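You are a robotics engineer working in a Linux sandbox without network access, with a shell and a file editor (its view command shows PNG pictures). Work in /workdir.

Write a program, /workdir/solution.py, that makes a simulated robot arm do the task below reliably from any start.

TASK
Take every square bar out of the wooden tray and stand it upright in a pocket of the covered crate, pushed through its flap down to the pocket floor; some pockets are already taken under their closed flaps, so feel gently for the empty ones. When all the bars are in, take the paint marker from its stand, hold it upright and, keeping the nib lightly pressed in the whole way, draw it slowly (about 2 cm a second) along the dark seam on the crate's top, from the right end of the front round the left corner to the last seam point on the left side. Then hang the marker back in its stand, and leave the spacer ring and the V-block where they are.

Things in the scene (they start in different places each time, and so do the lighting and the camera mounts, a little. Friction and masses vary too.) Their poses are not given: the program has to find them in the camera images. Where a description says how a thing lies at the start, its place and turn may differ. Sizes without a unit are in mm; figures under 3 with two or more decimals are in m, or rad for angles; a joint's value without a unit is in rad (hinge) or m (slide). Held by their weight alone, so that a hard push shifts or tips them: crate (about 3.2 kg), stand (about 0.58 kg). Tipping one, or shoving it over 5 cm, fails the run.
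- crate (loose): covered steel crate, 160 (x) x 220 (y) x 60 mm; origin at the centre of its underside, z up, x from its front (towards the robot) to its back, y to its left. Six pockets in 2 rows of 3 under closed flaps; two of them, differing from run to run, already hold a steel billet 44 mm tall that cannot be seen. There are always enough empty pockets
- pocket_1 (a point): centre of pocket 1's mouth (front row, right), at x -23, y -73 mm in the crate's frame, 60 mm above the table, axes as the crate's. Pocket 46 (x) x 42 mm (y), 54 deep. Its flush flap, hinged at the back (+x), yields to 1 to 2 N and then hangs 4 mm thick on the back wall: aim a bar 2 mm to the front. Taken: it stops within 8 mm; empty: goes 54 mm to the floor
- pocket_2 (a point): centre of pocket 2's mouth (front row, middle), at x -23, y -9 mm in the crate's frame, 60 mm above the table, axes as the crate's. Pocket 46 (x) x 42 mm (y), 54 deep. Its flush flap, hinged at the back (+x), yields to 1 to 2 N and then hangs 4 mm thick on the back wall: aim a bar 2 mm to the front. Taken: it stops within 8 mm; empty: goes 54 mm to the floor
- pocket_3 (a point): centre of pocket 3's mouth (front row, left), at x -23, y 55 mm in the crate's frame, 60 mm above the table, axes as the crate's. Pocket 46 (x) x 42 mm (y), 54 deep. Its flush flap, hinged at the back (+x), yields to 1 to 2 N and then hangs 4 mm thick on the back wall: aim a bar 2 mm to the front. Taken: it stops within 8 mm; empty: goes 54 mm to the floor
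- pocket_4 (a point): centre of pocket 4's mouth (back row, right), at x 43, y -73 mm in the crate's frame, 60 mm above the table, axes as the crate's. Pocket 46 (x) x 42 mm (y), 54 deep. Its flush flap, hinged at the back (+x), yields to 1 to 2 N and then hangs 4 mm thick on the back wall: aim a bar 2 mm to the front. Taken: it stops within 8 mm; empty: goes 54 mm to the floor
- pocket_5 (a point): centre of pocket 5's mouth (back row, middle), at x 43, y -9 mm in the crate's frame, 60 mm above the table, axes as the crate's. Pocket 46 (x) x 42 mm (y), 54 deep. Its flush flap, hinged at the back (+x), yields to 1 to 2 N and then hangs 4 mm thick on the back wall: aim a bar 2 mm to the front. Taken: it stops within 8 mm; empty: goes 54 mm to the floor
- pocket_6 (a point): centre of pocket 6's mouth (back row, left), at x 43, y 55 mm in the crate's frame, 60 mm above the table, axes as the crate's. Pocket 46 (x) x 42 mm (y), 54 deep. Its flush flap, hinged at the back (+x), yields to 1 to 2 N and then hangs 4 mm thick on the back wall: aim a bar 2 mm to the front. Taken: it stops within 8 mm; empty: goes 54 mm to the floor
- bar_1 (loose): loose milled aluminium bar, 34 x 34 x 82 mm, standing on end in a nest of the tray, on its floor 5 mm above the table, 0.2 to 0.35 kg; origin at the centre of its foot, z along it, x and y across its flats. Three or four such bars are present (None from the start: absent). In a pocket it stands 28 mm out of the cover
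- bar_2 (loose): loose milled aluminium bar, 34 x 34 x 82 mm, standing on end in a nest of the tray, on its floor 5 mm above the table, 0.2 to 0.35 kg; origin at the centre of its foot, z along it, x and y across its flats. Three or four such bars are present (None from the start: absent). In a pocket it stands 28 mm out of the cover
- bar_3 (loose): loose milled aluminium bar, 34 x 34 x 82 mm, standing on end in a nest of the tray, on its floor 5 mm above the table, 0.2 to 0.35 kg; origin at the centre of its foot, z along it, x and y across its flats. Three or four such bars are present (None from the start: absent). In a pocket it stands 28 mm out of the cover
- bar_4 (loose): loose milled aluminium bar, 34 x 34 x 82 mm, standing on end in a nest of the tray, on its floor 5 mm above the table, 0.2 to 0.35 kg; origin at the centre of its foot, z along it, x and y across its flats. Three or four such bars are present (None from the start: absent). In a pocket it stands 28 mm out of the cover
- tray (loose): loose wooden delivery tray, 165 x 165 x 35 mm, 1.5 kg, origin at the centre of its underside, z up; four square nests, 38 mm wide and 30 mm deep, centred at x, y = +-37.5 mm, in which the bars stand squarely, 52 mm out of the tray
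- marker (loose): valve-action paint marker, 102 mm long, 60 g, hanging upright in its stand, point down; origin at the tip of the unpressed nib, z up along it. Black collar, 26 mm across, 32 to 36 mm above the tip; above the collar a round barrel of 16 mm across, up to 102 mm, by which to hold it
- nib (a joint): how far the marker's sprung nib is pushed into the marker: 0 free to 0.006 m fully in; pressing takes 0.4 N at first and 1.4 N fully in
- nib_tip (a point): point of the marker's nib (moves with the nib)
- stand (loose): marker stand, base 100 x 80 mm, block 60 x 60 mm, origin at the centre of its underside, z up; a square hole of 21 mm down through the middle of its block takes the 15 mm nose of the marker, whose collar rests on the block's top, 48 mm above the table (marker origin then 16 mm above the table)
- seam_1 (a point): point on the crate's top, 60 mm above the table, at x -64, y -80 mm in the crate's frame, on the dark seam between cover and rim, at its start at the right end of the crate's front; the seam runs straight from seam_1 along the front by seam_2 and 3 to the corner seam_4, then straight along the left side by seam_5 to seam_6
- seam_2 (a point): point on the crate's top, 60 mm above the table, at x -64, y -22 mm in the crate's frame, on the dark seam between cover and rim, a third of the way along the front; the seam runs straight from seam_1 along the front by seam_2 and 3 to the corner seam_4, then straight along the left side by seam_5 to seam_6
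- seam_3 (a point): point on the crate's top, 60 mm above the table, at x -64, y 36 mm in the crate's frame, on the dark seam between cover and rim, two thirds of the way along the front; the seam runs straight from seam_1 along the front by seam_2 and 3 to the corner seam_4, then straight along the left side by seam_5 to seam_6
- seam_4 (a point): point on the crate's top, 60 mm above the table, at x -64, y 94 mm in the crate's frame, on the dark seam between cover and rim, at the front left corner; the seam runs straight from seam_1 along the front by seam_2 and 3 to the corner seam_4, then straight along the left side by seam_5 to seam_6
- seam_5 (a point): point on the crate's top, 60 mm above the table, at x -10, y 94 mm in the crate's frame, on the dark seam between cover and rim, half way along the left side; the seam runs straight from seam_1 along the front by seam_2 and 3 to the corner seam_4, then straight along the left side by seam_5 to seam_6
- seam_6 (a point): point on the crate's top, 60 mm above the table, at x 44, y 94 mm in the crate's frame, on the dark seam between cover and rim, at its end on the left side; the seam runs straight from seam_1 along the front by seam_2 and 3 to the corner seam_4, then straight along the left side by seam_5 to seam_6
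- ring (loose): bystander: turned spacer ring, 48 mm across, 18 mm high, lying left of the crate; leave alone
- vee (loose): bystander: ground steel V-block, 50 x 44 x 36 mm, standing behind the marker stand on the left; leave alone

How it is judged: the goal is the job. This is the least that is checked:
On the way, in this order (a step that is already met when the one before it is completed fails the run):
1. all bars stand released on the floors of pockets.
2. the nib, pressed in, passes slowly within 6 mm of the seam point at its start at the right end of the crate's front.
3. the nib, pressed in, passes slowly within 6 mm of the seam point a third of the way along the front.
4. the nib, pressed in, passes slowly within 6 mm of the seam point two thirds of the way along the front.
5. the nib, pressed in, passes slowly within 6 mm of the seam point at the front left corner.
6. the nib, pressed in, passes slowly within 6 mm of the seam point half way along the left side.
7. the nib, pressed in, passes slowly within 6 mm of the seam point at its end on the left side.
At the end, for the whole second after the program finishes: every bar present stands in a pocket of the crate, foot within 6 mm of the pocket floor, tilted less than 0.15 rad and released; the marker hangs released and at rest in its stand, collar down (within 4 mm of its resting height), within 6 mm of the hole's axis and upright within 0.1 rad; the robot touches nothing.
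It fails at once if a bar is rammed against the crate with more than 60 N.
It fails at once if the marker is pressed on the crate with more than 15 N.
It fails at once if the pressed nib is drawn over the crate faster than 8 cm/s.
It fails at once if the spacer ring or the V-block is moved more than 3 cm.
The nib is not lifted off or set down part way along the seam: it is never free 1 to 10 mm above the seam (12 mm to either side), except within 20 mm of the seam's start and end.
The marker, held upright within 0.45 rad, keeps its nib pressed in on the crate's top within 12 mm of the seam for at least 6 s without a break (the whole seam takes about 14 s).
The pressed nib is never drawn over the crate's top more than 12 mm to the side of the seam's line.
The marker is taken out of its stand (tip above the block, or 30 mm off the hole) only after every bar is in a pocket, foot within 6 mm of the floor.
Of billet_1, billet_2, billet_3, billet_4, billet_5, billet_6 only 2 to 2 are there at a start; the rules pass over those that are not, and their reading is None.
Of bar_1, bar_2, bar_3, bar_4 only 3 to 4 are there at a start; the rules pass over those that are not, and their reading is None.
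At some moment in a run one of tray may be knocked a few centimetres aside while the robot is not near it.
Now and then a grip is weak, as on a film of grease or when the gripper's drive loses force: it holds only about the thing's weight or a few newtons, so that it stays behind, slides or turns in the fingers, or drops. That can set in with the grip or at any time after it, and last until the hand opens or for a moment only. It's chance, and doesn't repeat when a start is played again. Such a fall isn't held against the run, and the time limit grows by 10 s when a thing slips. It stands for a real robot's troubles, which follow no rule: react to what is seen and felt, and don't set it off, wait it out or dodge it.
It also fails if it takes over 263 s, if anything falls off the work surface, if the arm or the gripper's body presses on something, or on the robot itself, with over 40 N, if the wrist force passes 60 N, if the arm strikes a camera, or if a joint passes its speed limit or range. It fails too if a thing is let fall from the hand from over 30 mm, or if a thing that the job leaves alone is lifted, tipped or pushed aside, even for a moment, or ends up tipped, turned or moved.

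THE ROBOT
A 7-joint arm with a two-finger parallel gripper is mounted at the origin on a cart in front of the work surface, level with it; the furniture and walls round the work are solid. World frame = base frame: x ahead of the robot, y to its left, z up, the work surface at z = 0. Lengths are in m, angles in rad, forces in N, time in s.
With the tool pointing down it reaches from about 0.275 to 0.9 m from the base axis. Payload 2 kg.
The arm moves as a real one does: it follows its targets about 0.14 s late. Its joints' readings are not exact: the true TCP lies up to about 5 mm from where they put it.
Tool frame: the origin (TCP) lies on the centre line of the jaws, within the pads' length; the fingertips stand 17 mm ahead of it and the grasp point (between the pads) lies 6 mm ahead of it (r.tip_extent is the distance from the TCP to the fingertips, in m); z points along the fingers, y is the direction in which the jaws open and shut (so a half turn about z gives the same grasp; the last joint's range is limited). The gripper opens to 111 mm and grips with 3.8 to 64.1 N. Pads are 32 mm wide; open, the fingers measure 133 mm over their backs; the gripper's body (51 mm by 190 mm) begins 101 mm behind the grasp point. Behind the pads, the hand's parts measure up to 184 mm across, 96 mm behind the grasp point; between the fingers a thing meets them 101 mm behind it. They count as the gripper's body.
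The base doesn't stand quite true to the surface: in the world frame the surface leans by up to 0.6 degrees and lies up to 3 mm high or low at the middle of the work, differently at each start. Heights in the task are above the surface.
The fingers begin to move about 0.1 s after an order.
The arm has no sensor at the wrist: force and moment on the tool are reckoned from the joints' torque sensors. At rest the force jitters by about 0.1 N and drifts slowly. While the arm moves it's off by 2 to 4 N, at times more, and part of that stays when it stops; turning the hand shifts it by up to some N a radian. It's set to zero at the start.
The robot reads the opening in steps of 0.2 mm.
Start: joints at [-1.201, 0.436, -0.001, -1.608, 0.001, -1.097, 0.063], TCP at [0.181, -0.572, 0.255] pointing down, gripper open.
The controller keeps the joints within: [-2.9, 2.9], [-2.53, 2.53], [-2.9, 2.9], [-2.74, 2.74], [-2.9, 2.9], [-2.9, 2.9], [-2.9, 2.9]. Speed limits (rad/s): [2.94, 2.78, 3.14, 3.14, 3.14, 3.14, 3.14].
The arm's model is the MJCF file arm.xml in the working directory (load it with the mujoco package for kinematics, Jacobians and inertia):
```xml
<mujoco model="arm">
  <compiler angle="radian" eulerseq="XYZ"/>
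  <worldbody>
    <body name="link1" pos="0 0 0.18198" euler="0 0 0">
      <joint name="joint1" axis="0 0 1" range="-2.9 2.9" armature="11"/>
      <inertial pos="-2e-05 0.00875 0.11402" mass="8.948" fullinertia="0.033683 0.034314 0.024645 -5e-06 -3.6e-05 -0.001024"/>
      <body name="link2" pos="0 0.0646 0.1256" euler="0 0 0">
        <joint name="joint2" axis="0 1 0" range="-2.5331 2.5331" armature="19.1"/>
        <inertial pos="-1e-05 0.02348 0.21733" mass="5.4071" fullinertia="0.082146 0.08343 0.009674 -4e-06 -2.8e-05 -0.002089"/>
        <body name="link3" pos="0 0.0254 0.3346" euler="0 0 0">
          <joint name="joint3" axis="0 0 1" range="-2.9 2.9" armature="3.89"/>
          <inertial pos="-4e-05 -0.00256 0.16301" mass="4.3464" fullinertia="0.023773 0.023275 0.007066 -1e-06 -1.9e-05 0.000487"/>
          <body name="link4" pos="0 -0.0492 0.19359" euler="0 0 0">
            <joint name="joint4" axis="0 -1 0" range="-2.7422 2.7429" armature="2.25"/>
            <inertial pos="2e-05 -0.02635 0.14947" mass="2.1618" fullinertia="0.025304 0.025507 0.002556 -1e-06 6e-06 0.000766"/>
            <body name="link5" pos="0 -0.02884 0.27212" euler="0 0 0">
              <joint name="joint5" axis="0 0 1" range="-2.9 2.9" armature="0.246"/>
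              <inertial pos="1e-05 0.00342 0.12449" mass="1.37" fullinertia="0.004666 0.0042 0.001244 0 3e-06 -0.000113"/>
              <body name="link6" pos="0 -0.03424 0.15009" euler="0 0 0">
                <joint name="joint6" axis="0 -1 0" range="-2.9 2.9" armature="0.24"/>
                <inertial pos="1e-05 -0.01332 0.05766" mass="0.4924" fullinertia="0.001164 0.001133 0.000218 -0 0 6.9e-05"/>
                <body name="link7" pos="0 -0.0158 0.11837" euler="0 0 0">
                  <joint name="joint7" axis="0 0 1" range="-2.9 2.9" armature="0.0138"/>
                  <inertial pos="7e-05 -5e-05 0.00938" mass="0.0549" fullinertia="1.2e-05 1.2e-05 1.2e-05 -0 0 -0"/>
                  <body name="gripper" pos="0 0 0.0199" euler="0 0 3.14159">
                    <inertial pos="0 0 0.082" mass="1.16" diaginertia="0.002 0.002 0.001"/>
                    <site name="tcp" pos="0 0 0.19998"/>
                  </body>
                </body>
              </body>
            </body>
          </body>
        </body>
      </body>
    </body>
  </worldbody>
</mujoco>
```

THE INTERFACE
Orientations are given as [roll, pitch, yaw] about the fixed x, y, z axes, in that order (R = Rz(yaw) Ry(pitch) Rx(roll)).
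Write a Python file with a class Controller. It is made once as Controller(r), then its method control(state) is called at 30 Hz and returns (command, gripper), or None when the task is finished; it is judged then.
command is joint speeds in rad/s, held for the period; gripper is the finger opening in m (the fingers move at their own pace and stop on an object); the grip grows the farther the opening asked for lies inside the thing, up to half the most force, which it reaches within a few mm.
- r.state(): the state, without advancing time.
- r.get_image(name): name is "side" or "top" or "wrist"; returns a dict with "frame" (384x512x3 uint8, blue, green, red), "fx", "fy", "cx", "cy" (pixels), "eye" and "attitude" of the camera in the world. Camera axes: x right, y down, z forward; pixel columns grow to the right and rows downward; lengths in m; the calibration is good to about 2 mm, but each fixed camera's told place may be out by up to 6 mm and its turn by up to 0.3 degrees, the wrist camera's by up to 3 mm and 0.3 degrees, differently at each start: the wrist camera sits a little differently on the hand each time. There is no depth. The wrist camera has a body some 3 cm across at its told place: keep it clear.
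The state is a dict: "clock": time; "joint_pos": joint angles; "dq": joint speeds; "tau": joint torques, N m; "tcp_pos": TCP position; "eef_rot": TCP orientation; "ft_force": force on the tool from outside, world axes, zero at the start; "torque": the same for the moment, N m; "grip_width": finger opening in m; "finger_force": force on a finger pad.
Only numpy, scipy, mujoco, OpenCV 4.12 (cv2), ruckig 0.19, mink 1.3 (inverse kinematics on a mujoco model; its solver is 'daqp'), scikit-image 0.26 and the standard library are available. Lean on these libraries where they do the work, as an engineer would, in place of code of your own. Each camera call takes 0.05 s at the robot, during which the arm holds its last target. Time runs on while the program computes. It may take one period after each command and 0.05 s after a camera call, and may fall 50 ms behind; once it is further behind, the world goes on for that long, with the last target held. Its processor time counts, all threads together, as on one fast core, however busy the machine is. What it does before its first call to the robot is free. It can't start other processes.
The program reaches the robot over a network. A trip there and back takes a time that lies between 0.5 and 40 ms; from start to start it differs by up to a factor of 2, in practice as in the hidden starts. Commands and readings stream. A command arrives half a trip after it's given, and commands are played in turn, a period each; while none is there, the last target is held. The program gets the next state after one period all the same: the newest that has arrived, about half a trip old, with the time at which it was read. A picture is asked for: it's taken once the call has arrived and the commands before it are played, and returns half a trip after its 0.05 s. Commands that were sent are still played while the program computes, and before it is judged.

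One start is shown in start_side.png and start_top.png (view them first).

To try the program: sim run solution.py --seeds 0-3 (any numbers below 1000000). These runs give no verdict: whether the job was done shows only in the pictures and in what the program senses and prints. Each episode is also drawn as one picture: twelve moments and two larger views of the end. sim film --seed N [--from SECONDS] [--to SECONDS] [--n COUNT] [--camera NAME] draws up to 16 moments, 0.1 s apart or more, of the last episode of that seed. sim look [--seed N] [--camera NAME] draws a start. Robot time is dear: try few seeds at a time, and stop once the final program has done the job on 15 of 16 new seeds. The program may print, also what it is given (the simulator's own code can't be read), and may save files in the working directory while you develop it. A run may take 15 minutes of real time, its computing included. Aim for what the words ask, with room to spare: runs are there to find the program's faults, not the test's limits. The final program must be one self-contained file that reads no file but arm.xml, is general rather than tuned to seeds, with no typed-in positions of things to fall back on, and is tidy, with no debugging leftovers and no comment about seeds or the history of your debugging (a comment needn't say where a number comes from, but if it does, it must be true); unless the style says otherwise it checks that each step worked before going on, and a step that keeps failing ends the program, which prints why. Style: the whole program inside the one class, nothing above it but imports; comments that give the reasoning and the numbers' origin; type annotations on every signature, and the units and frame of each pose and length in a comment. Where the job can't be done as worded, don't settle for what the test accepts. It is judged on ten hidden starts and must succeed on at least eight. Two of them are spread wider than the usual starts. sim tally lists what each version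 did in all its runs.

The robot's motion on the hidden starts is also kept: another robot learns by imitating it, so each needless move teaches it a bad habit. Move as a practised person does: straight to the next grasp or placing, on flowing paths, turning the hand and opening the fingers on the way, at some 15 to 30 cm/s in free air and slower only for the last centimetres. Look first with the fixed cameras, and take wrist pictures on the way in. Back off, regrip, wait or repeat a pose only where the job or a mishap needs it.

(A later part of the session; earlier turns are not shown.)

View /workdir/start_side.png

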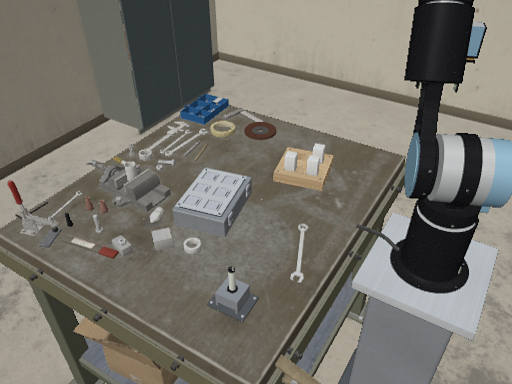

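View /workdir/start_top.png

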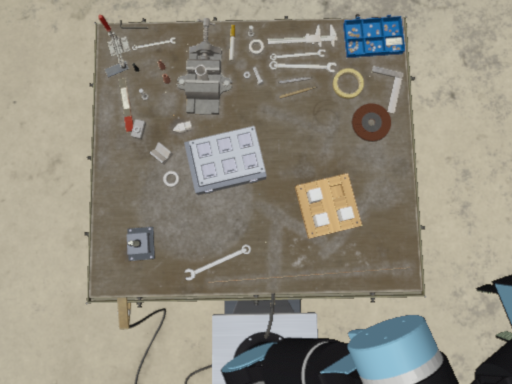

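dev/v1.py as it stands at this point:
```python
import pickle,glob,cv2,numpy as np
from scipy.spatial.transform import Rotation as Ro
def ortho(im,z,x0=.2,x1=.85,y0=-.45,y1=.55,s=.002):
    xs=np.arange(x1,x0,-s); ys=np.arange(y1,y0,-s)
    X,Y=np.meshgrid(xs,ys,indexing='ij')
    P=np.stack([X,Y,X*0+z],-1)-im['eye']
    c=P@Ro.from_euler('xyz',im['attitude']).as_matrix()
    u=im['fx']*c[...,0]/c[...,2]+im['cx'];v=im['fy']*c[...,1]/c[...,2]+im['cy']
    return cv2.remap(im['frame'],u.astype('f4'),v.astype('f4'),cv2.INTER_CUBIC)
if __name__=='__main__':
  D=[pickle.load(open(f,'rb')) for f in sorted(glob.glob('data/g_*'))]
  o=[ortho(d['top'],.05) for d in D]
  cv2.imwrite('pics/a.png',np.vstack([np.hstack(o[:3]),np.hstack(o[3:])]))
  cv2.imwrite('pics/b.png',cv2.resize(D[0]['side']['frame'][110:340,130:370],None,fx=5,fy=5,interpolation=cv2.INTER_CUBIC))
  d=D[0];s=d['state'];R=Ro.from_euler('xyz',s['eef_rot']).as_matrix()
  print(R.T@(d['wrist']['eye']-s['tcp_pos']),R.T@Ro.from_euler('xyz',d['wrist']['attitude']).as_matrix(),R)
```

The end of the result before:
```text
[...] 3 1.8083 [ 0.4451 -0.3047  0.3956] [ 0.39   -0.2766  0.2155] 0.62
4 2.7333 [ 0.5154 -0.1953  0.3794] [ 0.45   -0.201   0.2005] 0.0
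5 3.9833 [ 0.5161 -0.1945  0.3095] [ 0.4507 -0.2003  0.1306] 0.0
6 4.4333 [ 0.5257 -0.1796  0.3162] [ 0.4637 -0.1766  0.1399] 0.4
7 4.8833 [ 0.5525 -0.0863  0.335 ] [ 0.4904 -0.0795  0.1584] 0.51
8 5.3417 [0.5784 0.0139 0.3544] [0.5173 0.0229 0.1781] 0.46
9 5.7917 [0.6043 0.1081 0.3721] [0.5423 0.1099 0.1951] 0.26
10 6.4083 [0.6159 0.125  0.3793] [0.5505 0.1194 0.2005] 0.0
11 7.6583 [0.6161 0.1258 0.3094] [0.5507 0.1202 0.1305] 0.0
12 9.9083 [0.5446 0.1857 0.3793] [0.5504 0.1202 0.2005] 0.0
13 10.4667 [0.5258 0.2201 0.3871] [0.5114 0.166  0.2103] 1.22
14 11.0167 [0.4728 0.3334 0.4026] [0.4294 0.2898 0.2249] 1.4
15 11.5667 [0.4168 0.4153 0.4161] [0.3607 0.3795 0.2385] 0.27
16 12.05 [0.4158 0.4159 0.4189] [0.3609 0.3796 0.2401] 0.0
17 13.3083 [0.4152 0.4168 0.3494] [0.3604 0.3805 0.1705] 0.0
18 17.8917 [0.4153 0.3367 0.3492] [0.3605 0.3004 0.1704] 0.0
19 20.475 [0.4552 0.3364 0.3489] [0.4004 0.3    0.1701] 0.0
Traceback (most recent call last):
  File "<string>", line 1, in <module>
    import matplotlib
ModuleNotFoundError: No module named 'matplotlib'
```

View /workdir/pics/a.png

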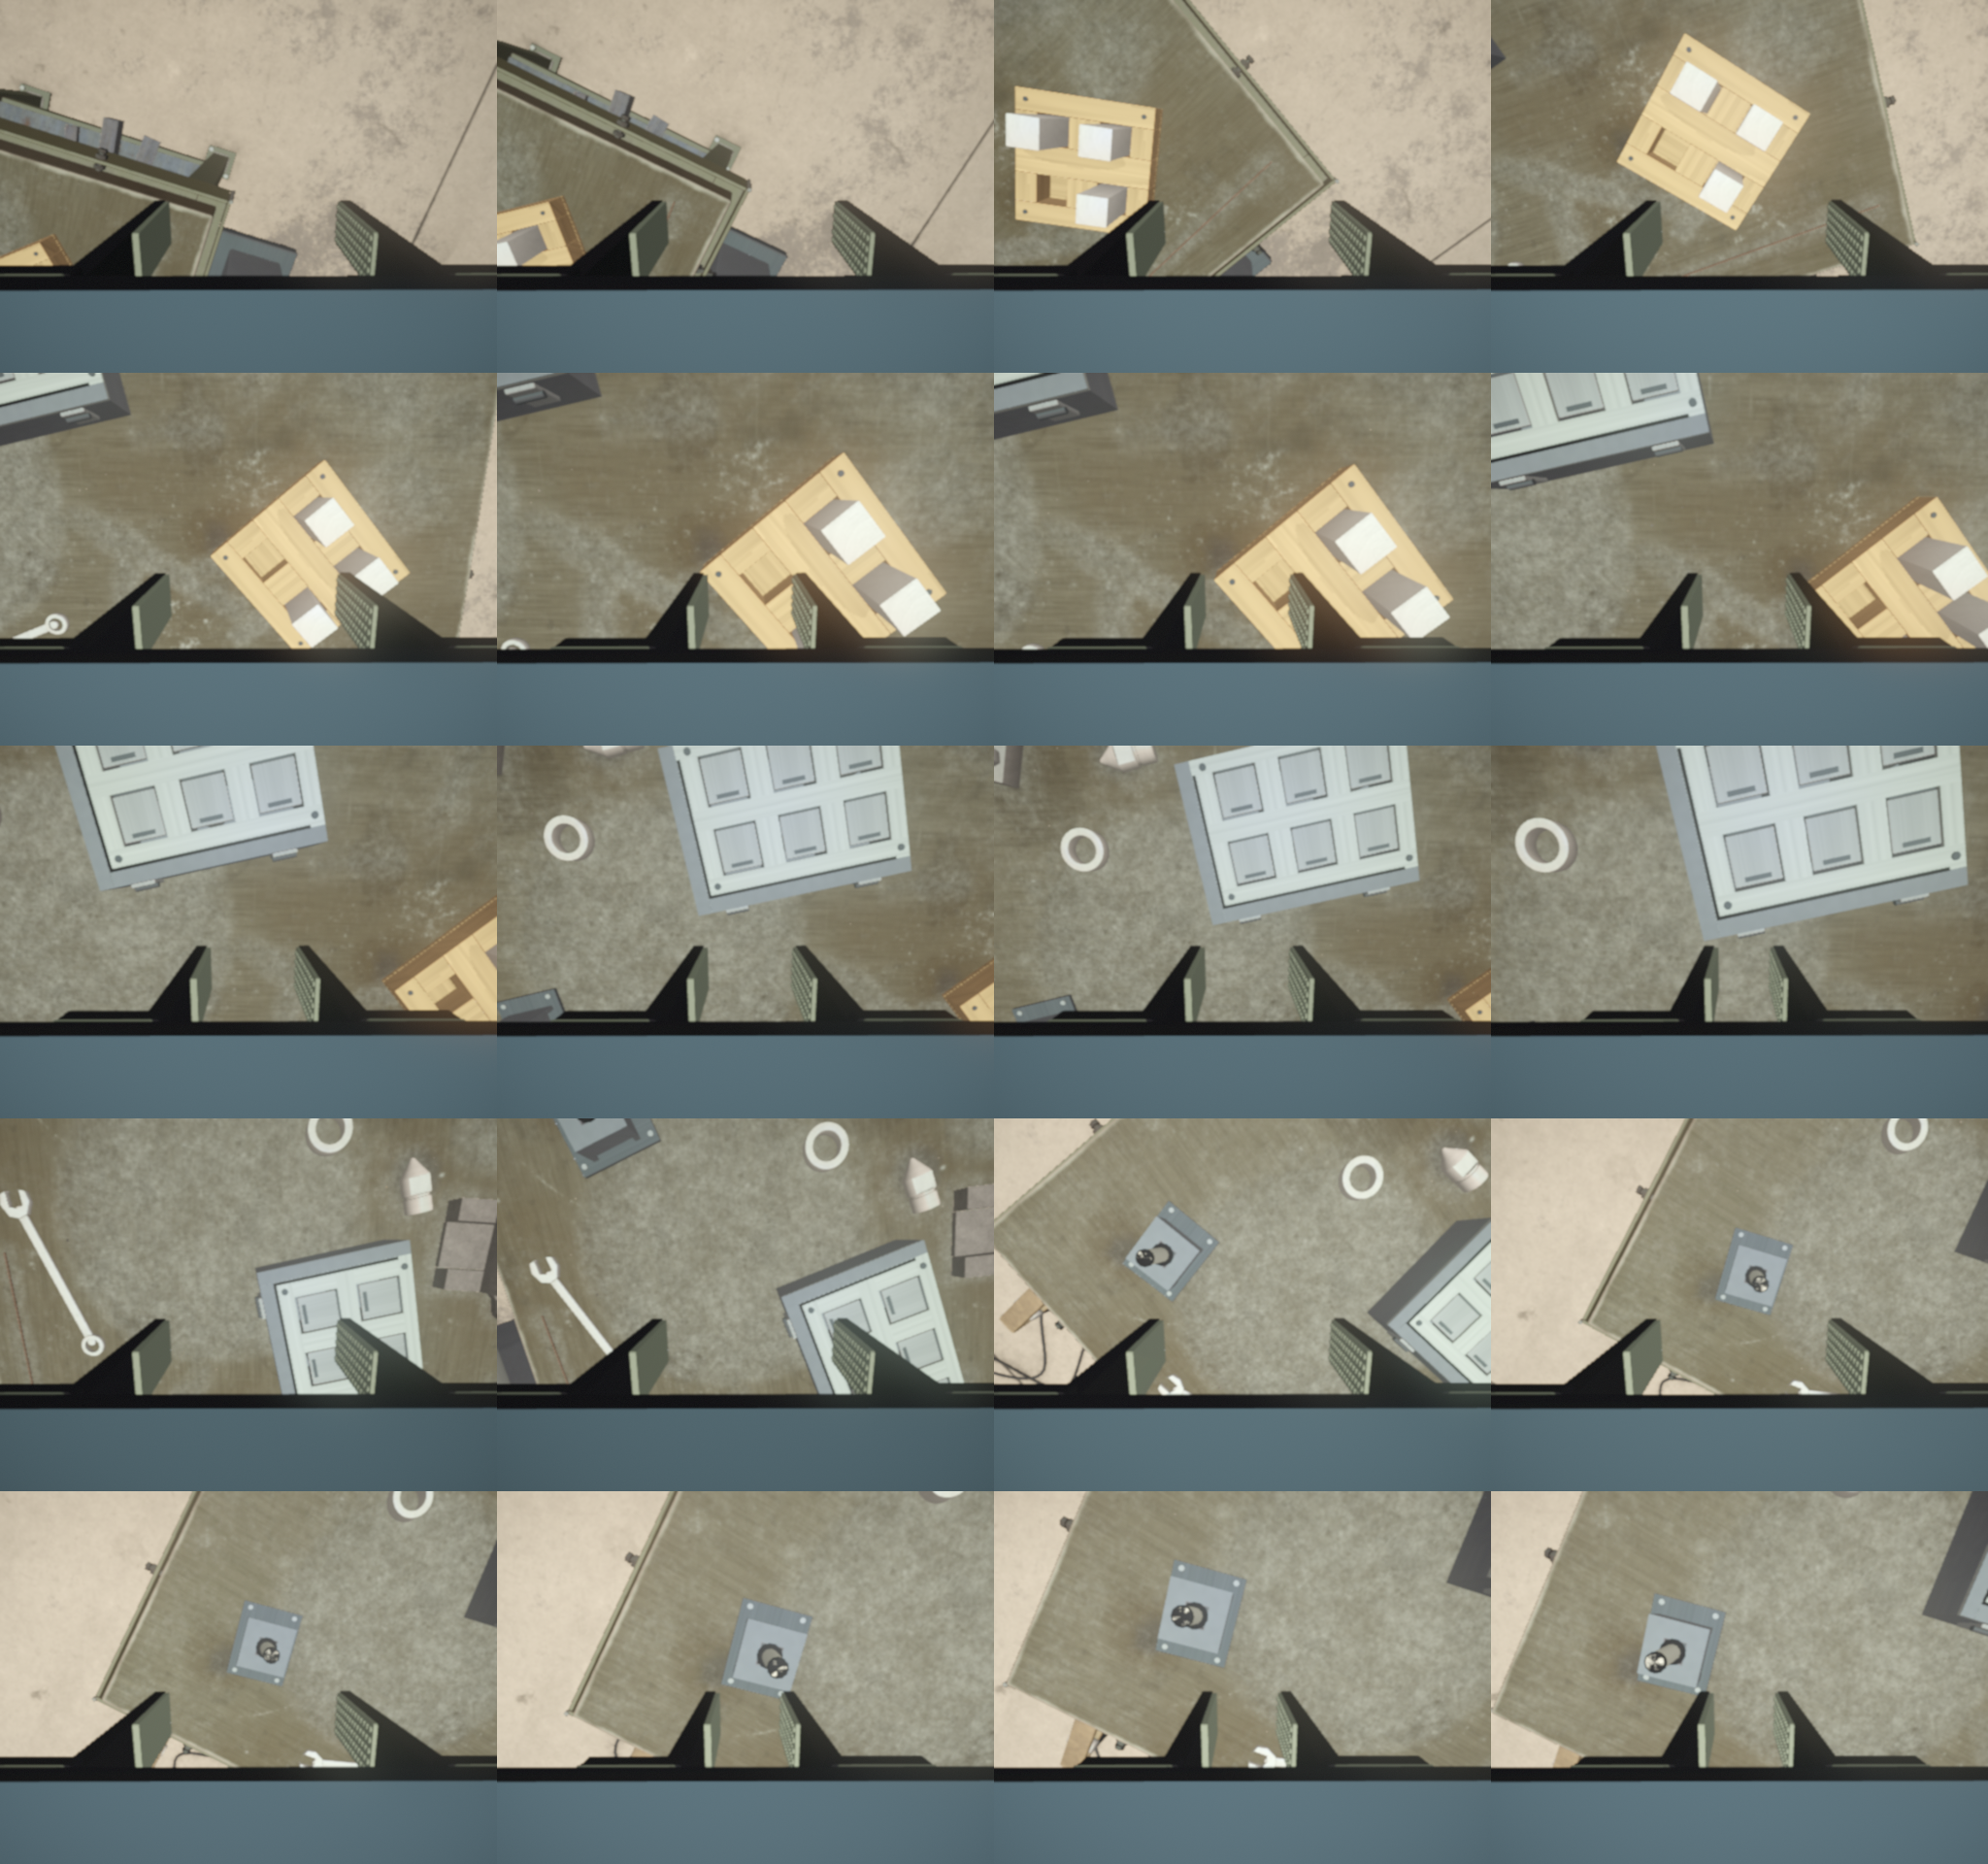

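```bash
cd /workdir; cat > dev/v3.py <<'E'
import pickle,cv2,numpy as np,sys
sys.path.insert(0,'dev')
from v1 import ortho
log,ims=pickle.load(open('data/fly.pkl','rb'))
w=[i for i in ims if i['name']=='wrist']
z=lambda im,f: cv2.resize(im,None,fx=f,fy=f,interpolation=cv2.INTER_CUBIC)
a=ortho(w[10],.06,.56,.78,-.06,.22,.00025)
cv2.imwrite('pics/a.png',a)
cv2.imwrite('pics/b.png',np.vstack([z(w[0]['frame'][190:310,70:450],4),z(w[18]['frame'][50:200,130:320],8)]))
np.set_printoptions(precision=2,suppress=True,linewidth=200)
print(np.mean([l['cpu'] for l in log]))
for l in log[::6]: print('%.2f'%l['clock'],l['x'][:3]*1e3,(l['tcp_pos']-l['x'][:3])*1e3,l['ft_force'],(l['joint_pos']-l['qc'])*1e3,'%.4f'%l['grip_width'])
E
python dev/v3.py
```

View /workdir/pics/a.png

View /workdir/pics/b.png

```text
0.0008545426913793024
0.16 [ 180.62 -571.7   255.11] [-0.06 -0.07  0.07] [ 0.    0.05 -0.01] [-0.2   0.47 -0.02  0.94  0.17 -1.22 -0.1 ] 0.1111
0.36 [ 190.84 -561.48  250.4 ] [ -9.88 -10.19   4.48] [-0.18 -0.21  0.24] [-21.84   6.79  -0.03  22.82   0.18 -15.38  26.13] 0.1111
0.56 [ 222.55 -522.41  244.28] [-27.64 -33.97   4.3 ] [-0.52 -1.06  0.16] [-68.3   32.35  -0.04  62.54   0.18 -30.77  56.7 ] 0.1111
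0.81 [ 256.5  -472.46  238.17] [-22.89 -34.49   5.03] [-0.04  1.08  0.12] [-68.29  28.76  -0.04  57.84   0.24 -29.11  42.72] 0.1111
1.01 [ 290.45 -422.46  232.05] [-28.14 -41.93   5.3 ] [-0.15  0.47  0.31] [-91.19  27.9   -0.    56.58   0.32 -28.44  41.14] 0.1111
1.21 [ 324.39 -372.46  225.93] [-27.7  -41.71   5.89] [1.05 1.67 0.71] [-97.42  17.88  -0.02  43.16   0.32 -24.1   34.39] 0.1111
1.46 [ 358.34 -322.46  219.81] [-26.94 -40.72   5.76] [ 0.17  1.47 -0.16] [-100.04    7.66   -0.04   28.09    0.28  -18.75   27.7 ] 0.1111
1.66 [ 392.29 -272.46  213.7 ] [-28.07 -41.83   5.8 ] [ 1.23  2.46 -0.41] [-105.64   -2.32   -0.01   14.15    0.34  -15.39   26.39] 0.1111
1.91 [ 426.15 -225.08  207.58] [-22.73 -31.42   6.15] [1.5  2.3  0.74] [-79.95 -15.92   0.03  -4.4    0.28  -8.18  28.48] 0.1111
2.11 [ 448.33 -201.67  201.49] [-17.87 -17.68   6.69] [ 1.72  3.72 -0.23] [-47.39 -23.29   0.02 -14.11   0.27  -6.86  35.57] 0.1111
2.31 [ 450. -200.  200.] [-1.28  0.51  1.51] [ 1.53  4.98 -0.35] [-0.14 -4.44  0.04 -2.01  0.36 -1.83  5.43] 0.1111
2.51 [ 450. -200.  200.] [-0.33 -0.3   0.3 ] [ 0.58  4.83 -0.49] [-0.89 -0.78 -0.03 -0.22  0.21 -0.34  0.29] 0.1111
2.77 [ 450.   -200.    199.75] [ 0.   -0.97  0.81] [ 0.62  4.94 -0.64] [-1.83 -1.1  -0.01  0.83 -0.06 -0.67  0.01] 0.1111
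2.97 [ 450.   -200.    185.26] [ 1.14 -1.29 14.46] [0.19 4.86 0.35] [ -1.55 -18.88  -0.05  16.21  -0.18 -31.23   0.03] 0.0842
3.17 [ 450.  -200.   150.9] [ 1.66 -0.86 29.7 ] [1.29 4.47 0.65] [ -0.39 -42.82  -0.01  28.77  -0.33 -66.44   0.15] 0.0566
3.37 [ 450. -200.  131.] [ 0.23 -0.35 15.05] [ 0.57  4.81 -0.04] [ -0.3  -22.6   -0.02  14.01  -0.45 -37.39   0.05] 0.0560
3.57 [ 450. -200.  130.] [-0.42 -0.13 -0.03] [ 1.91  4.91 -0.62] [-0.29  1.17 -0.03  1.91 -0.48 -4.16  0.03] 0.0560
3.77 [ 450. -200.  130.] [ 0.84 -0.45  0.52] [ 1.71  5.26 -0.86] [-0.11 -0.16  0.01  1.55 -0.44 -0.36 -0.01] 0.0560
4.02 [ 450.25 -199.75  130.25] [ 0.44 -0.58  0.36] [ 1.63  5.25 -0.72] [-0.62 -0.43 -0.    0.5  -0.44  0.64 -0.63] 0.0560
4.22 [ 459.98 -185.21  137.7 ] [ -8.88 -13.63  -6.61] [ 0.8   4.12 -1.51] [-31.65   6.45  -0.04 -12.41  -0.48  18.73 -30.23] 0.0560
4.47 [ 473.11 -142.4   146.66] [ -7.14 -28.15  -5.3 ] [ 1.08  3.79 -0.5 ] [-58.69  10.39   0.02  -0.64  -0.34  12.48 -57.91] 0.0560
4.67 [486.24 -92.4  155.62] [-10.22 -41.44  -7.16] [ 0.82  3.3  -0.33] [-86.04   9.63  -0.    -8.33  -0.36  18.84 -84.76] 0.0560
4.92 [499.37 -42.4  164.57] [ -6.77 -29.18  -4.68] [1.13 4.68 0.15] [-58.93   0.65  -0.01 -14.56  -0.29  17.5  -63.59] 0.0560
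5.12 [512.5    7.6  173.53] [-10.31 -40.85  -6.71] [1.36 3.67 0.63] [-79.35  -5.16  -0.02 -30.31  -0.37  26.56 -79.9 ] 0.0560
5.38 [525.63  57.6  182.48] [ -6.22 -27.08  -3.09] [1.6  5.25 0.83] [-49.19 -11.41   0.07 -28.36  -0.3   22.05 -54.61] 0.0560
5.58 [538.76 102.2  191.44] [-10.52 -35.76  -5.77] [1.1  2.79 0.26] [-60.05 -18.72  -0.03 -48.32  -0.35  32.26 -60.37] 0.0560
5.83 [549.47 119.47 199.47] [-5.15 -5.85 -3.27] [1.5  4.29 0.28] [ -7.47  -7.66   0.07 -22.31  -0.29  17.87 -13.2 ] 0.0560
6.03 [550. 120. 200.] [-0.27 -0.75 -0.37] [ 0.26  3.82 -0.07] [-1.04 -0.72  0.02 -2.3  -0.29  2.47 -1.39] 0.0560
6.22 [550. 120. 200.] [ 0.2  -0.69  0.32] [ 0.17  3.89 -0.14] [-1.07 -0.62 -0.01 -0.13 -0.42  0.11  0.01] 0.0560
6.47 [550.   120.   199.17] [ 0.51 -0.46  1.33] [ 0.1   3.96 -0.14] [-1.02 -1.5   0.03  1.41 -0.12 -1.76  0.05] 0.0560
6.67 [550.   120.   180.12] [ 1.43 -0.17 18.24] [0.49 4.19 1.28] [ -0.96 -20.9    0.01  19.4   -0.14 -37.45   0.06] 0.0354
6.88 [550.   120.   145.65] [ 1.23  0.16 29.24] [1.67 4.57 0.75] [ -0.26 -37.23  -0.01  26.15  -0.22 -60.2    0.18] 0.0339
7.08 [550.   120.   130.32] [-0.28 -0.28 10.68] [ 1.66  3.09 -0.62] [ -0.23 -13.68   0.01   9.82  -0.3  -26.34   0.2 ] 0.0339
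7.28 [550. 120. 130.] [-0.12 -0.18 -0.22] [0.8  3.23 0.42] [-0.24  1.21  0.02  1.52 -0.06 -2.69  0.24] 0.0339
7.47 [550. 120. 130.] [0.8  0.24 0.49] [0.34 3.3  0.39] [ 0.01 -0.12  0.01  1.41 -0.04 -0.26  0.21] 0.0339
7.72 [550.   120.   130.83] [ 0.61  0.18 -0.28] [0.52 3.34 0.35] [ 0.02  0.66 -0.01  0.29 -0.01  1.68  4.27] 0.0339
7.92 [550.   120.   139.12] [-0.19 -0.04 -7.37] [ 0.39  3.04 -0.34] [ 0.03 10.    0.02 -5.78 -0.03 15.31 82.99] 0.0702
8.12 [550.   120.   147.98] [-0.04  0.02 -7.57] [1.5  4.21 0.33] [  0.01   9.91   0.04  -6.51   0.03  16.74 181.07] 0.1096
8.32 [550.   120.   156.84] [ 0.01  0.03 -7.44] [ 0.96  4.51 -0.03] [  0.03   9.44  -0.01  -6.81   0.1   16.88 200.02] 0.1109
8.53 [550.  120.  165.7] [ 0.03  0.03 -7.44] [ 0.07  5.72 -0.5 ] [  0.07   9.23  -0.05  -7.08   0.06  16.97 201.32] 0.1111
8.72 [550.   120.   174.56] [ 0.01  0.06 -7.48] [-0.57  5.82 -0.84] [  0.05   9.03   0.02  -7.41   0.07  17.05 201.45] 0.1111
8.93 [550.   120.   183.42] [ 0.02  0.07 -7.43] [-1.4   5.86 -0.22] [  0.03   8.72   0.    -7.66   0.18  17.06 201.47] 0.1111
9.12 [550.   120.   192.28] [-0.    0.08 -7.47] [-2.02  4.9   0.02] [  0.04   8.52   0.03  -8.     0.17  17.16 173.92] 0.1111
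9.32 [550.   120.   199.73] [-0.03  0.05 -6.06] [-2.57  6.89 -0.09] [-0.01  6.66 -0.   -6.84  0.25 14.09 63.96] 0.1111
9.53 [550. 120. 200.] [ 0.31  0.17 -0.01] [-2.26  5.72 -0.08] [ 0.05 -0.4  -0.02 -0.67  0.21  2.08  6.16] 0.1111
9.72 [550. 120. 200.] [0.3  0.18 0.41] [-2.11  5.84 -0.05] [ 0.07 -0.58 -0.02  0.25  0.21  0.38  0.37] 0.1111
9.97 [549.17 120.83 200.81] [ 1.24 -0.63 -0.29] [-2.49  5.87 -0.15] [-1.79  1.36  0.02  1.41  0.17  1.19 -5.97] 0.1111
10.18 [530.45 140.21 206.57] [ 17.89 -17.86  -5.21] [-0.44  4.78  0.29] [ -40.06   26.64   -0.54   27.93    0.18   -1.17 -119.91] 0.1111
10.38 [497.52 185.94 212.46] [ 28.39 -40.31  -5.64] [-1.01  4.26  0.2 ] [ -88.72   30.94   -0.88   32.19    0.31   -3.56 -235.16] 0.1111
10.63 [464.33 235.94 218.34] [ 27.36 -39.46  -3.77] [-0.48  4.66 -0.48] [ -90.41   17.83   -0.89   16.22    0.27    2.59 -240.02] 0.1111
10.83 [431.15 285.94 224.23] [ 29.56 -42.14  -4.62] [0.01 6.36 0.05] [ -98.77   11.09   -0.82    3.2     0.32    9.06 -257.93] 0.1111
11.08 [397.96 335.76 230.12] [ 21.69 -31.74  -3.74] [-0.73  6.68  0.16] [ -72.94    0.07   -0.78  -10.75    0.35   11.31 -208.9 ] 0.1111
11.28 [367.88 372.12 236.  ] [ 25.6  -29.74  -4.52] [ 0.65  4.09 -0.27] [ -74.13    1.94   -0.91  -10.07    0.38   12.8  -205.86] 0.1111
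11.48 [360. 380. 240.] [ 5.48 -5.31 -3.55] [0.52 5.23 0.08] [-14.02   4.23  -0.8   -3.84   0.43   7.5  -56.06] 0.1111
11.73 [360. 380. 240.] [-0.02  0.29 -0.03] [ 1.07  4.73 -0.83] [ 1.06  0.34 -0.88  0.36  0.37  0.3  -2.31] 0.1111
11.93 [360. 380. 240.] [ 0.88 -0.48  0.05] [ 0.86  4.37 -0.72] [-1.05  0.38 -0.86  0.59  0.    0.06 -0.12] 0.1111
12.18 [360.   380.   236.14] [ 0.93 -0.38  3.98] [ 0.87  4.29 -0.81] [-1.04 -3.78 -0.76  5.57 -0.1  -8.9  -0.  ] 0.1077
12.38 [360.   380.   208.57] [ 1.8   1.01 26.23] [0.73 4.29 1.03] [ -1.06 -30.41  -0.26  30.04  -0.27 -53.65   0.1 ] 0.0558
12.58 [360.   380.   177.22] [ 0.93  0.36 26.45] [0.49 6.12 1.11] [ -0.59 -33.54  -0.2   27.39  -0.34 -58.11   0.15] 0.0403
12.78 [360. 380. 170.] [ 0.11 -0.69  4.83] [-0.75  5.42 -0.38] [ -0.66  -5.57  -0.16   6.05  -0.38 -14.61   0.17] 0.0401
12.98 [360. 380. 170.] [0.57 0.33 0.36] [0.61 5.17 0.38] [-0.21  0.38 -0.02  1.72 -0.44 -1.21  0.21] 0.0401
13.18 [360. 380. 170.] [0.57 0.57 0.57] [0.31 5.   0.43] [-0.03 -0.3   0.08  1.28 -0.44 -0.18  0.17] 0.0401
13.44 [360.   377.93 170.  ] [0.42 2.48 0.46] [0.44 5.16 0.54] [ 2.55  1.84  0.03  4.5  -0.41 -1.43  2.63] 0.0401
13.64 [360.   373.93 170.  ] [-0.23  4.17  0.13] [0.55 5.36 0.07] [ 5.67  3.78 -0.02  6.65 -0.42 -2.31  4.07] 0.0401
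13.84 [360.   369.93 170.  ] [0.25 3.83 0.38] [ 0.79  6.05 -0.67] [ 4.56  3.31  0.    6.67 -0.39 -2.34  4.13] 0.0401
14.04 [360.   365.93 170.  ] [0.38 3.67 0.3 ] [ 0.64  6.13 -0.45] [ 4.17  3.43  0.07  6.61 -0.41 -2.32  4.19] 0.0401
14.24 [360.   361.93 170.  ] [0.41 3.65 0.27] [ 0.97  6.47 -0.21] [ 4.22  3.48  0.01  6.58 -0.39 -2.28  4.22] 0.0401
14.44 [360.   357.93 170.  ] [0.33 3.66 0.24] [-0.06  6.15 -0.76] [ 4.23  3.47  0.06  6.48 -0.16 -2.27  4.32] 0.0401
14.64 [360.   353.93 170.  ] [0.37 3.68 0.27] [ 0.25  6.55 -0.33] [ 4.28  3.44  0.01  6.52 -0.13 -2.27  4.35] 0.0401
14.84 [360.   349.93 170.  ] [0.36 3.69 0.26] [ 0.56  6.52 -0.25] [ 4.36  3.41  0.01  6.43 -0.12 -2.16  4.39] 0.0401
15.04 [360.   345.93 170.  ] [0.34 3.68 0.25] [ 0.14  6.04 -0.32] [ 4.44  3.41  0.01  6.38 -0.12 -2.19  4.45] 0.0401
15.24 [360.   341.93 170.  ] [0.38 3.69 0.25] [ 0.3   5.74 -0.48] [ 4.43  3.43  0.02  6.38 -0.09 -2.14  4.49] 0.0401
15.44 [360.   337.93 170.  ] [0.36 3.69 0.25] [ 0.69  5.53 -0.09] [ 4.49  3.39  0.05  6.33 -0.11 -2.15  4.48] 0.0401
15.64 [360.   333.93 170.  ] [0.4  3.69 0.26] [ 0.05  5.03 -0.82] [ 4.57  3.35 -0.02  6.26 -0.12 -2.02  4.55] 0.0401
15.84 [360.   329.93 170.  ] [0.37 3.63 0.26] [-0.35  5.44 -0.91] [ 4.57  3.3  -0.02  6.16 -0.09 -2.07  4.63] 0.0401
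16.04 [360.   325.93 170.  ] [0.39 3.7  0.26] [-1.14  5.29 -0.43] [ 4.63  3.32  0.05  6.17 -0.11 -2.    4.65] 0.0401
16.24 [360.   321.93 170.  ] [0.39 3.7  0.25] [-0.8   5.2   0.12] [ 4.74  3.35 -0.    6.16 -0.08 -1.99  4.78] 0.0401
16.44 [360.   317.93 170.  ] [0.36 3.68 0.26] [-0.58  5.1   0.08] [ 4.75  3.25  0.06  6.06 -0.1  -2.02  4.83] 0.0401
16.64 [360.   313.93 170.  ] [0.4  3.7  0.27] [-0.5   5.67  0.31] [ 4.81  3.24  0.04  6.03 -0.11 -1.93  4.86] 0.0401
16.84 [360.   309.93 170.  ] [0.38 3.66 0.25] [-0.69  5.44  0.4 ] [ 4.88  3.23  0.01  5.94 -0.11 -1.89  4.9 ] 0.0401
17.04 [360.   305.93 170.  ] [0.4  3.67 0.3 ] [-0.67  5.19  0.47] [ 4.92  3.12 -0.01  5.92 -0.04 -1.88  4.9 ] 0.0401
17.24 [360.   301.93 170.  ] [0.42 3.7  0.3 ] [-0.48  6.07  0.4 ] [ 5.01  3.12 -0.01  5.91 -0.07 -1.83  5.03] 0.0401
17.44 [360. 300. 170.] [0.41 1.66 0.28] [-0.03  5.64  0.14] [ 1.95  1.2   0.03  2.81 -0.11 -0.73  2.09] 0.0401
17.64 [360. 300. 170.] [0.5  0.42 0.38] [0.02 5.81 0.19] [-0.1  -0.18  0.02  0.98 -0.07 -0.    0.17] 0.0401
17.84 [360.03 300.   170.  ] [0.5  0.4  0.39] [-0.03  5.89  0.17] [-0.14 -0.22  0.02  0.95 -0.04  0.01  0.05] 0.0401
18.09 [363.4 300.  170. ] [-2.81  0.31  0.36] [-0.14  5.77  0.18] [ 4.66 -4.06  0.03 -5.17 -0.06  2.24  4.1 ] 0.0401
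18.29 [367.4 300.  170. ] [-3.01  0.49  0.69] [0.19 4.69 0.36] [ 5.21 -5.24  0.01 -5.97 -0.08  3.1   4.9 ] 0.0401
18.49 [371.4 300.  170. ] [-2.91  0.23  0.14] [-0.72  4.73  0.58] [ 4.6  -3.8  -0.   -5.54 -0.05  2.6   4.89] 0.0401
18.69 [375.4 300.  170. ] [-2.91  0.34  0.24] [-0.02  4.63  0.44] [ 4.72 -3.88  0.   -5.37 -0.07  2.4   4.76] 0.0401
18.89 [379.4 300.  170. ] [-2.94  0.4   0.26] [-0.02  4.17  0.24] [ 4.73 -3.92  0.07 -5.37 -0.06  2.36  4.74] 0.0401
19.09 [383.4 300.  170. ] [-2.9   0.34  0.26] [0.34 3.48 0.11] [ 4.63 -3.93  0.01 -5.43 -0.1   2.42  4.73] 0.0401
19.29 [387.4 300.  170. ] [-2.87  0.22  0.25] [0.72 3.92 0.02] [ 4.62 -3.88 -0.26 -5.45 -0.12  2.34  4.57] 0.0401
19.49 [391.4 300.  170. ] [-2.89  0.22  0.28] [0.78 3.6  0.16] [ 4.51 -3.98 -0.16 -5.55 -0.14  2.36  4.55] 0.0401
19.69 [395.4 300.  170. ] [-2.84  0.21  0.29] [-0.19  3.79  0.22] [ 4.45 -3.97 -0.26 -5.55 -0.09  2.44  4.47] 0.0401
19.89 [399.37 300.   170.  ] [-2.78  0.21  0.27] [-0.04  3.68 -0.5 ] [ 4.33 -3.88 -0.25 -5.48 -0.13  2.47  4.41] 0.0401
20.09 [400. 300. 170.] [0.11 0.2  0.19] [-0.04  3.78 -0.64] [ 0.43 -0.38 -0.21 -0.03 -0.12  0.54  0.82] 0.0401
20.29 [400. 300. 170.] [0.42 0.04 0.12] [-0.23  3.93 -0.57] [-0.19  0.19 -0.22  0.65 -0.15 -0.05  0.04] 0.0401
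```

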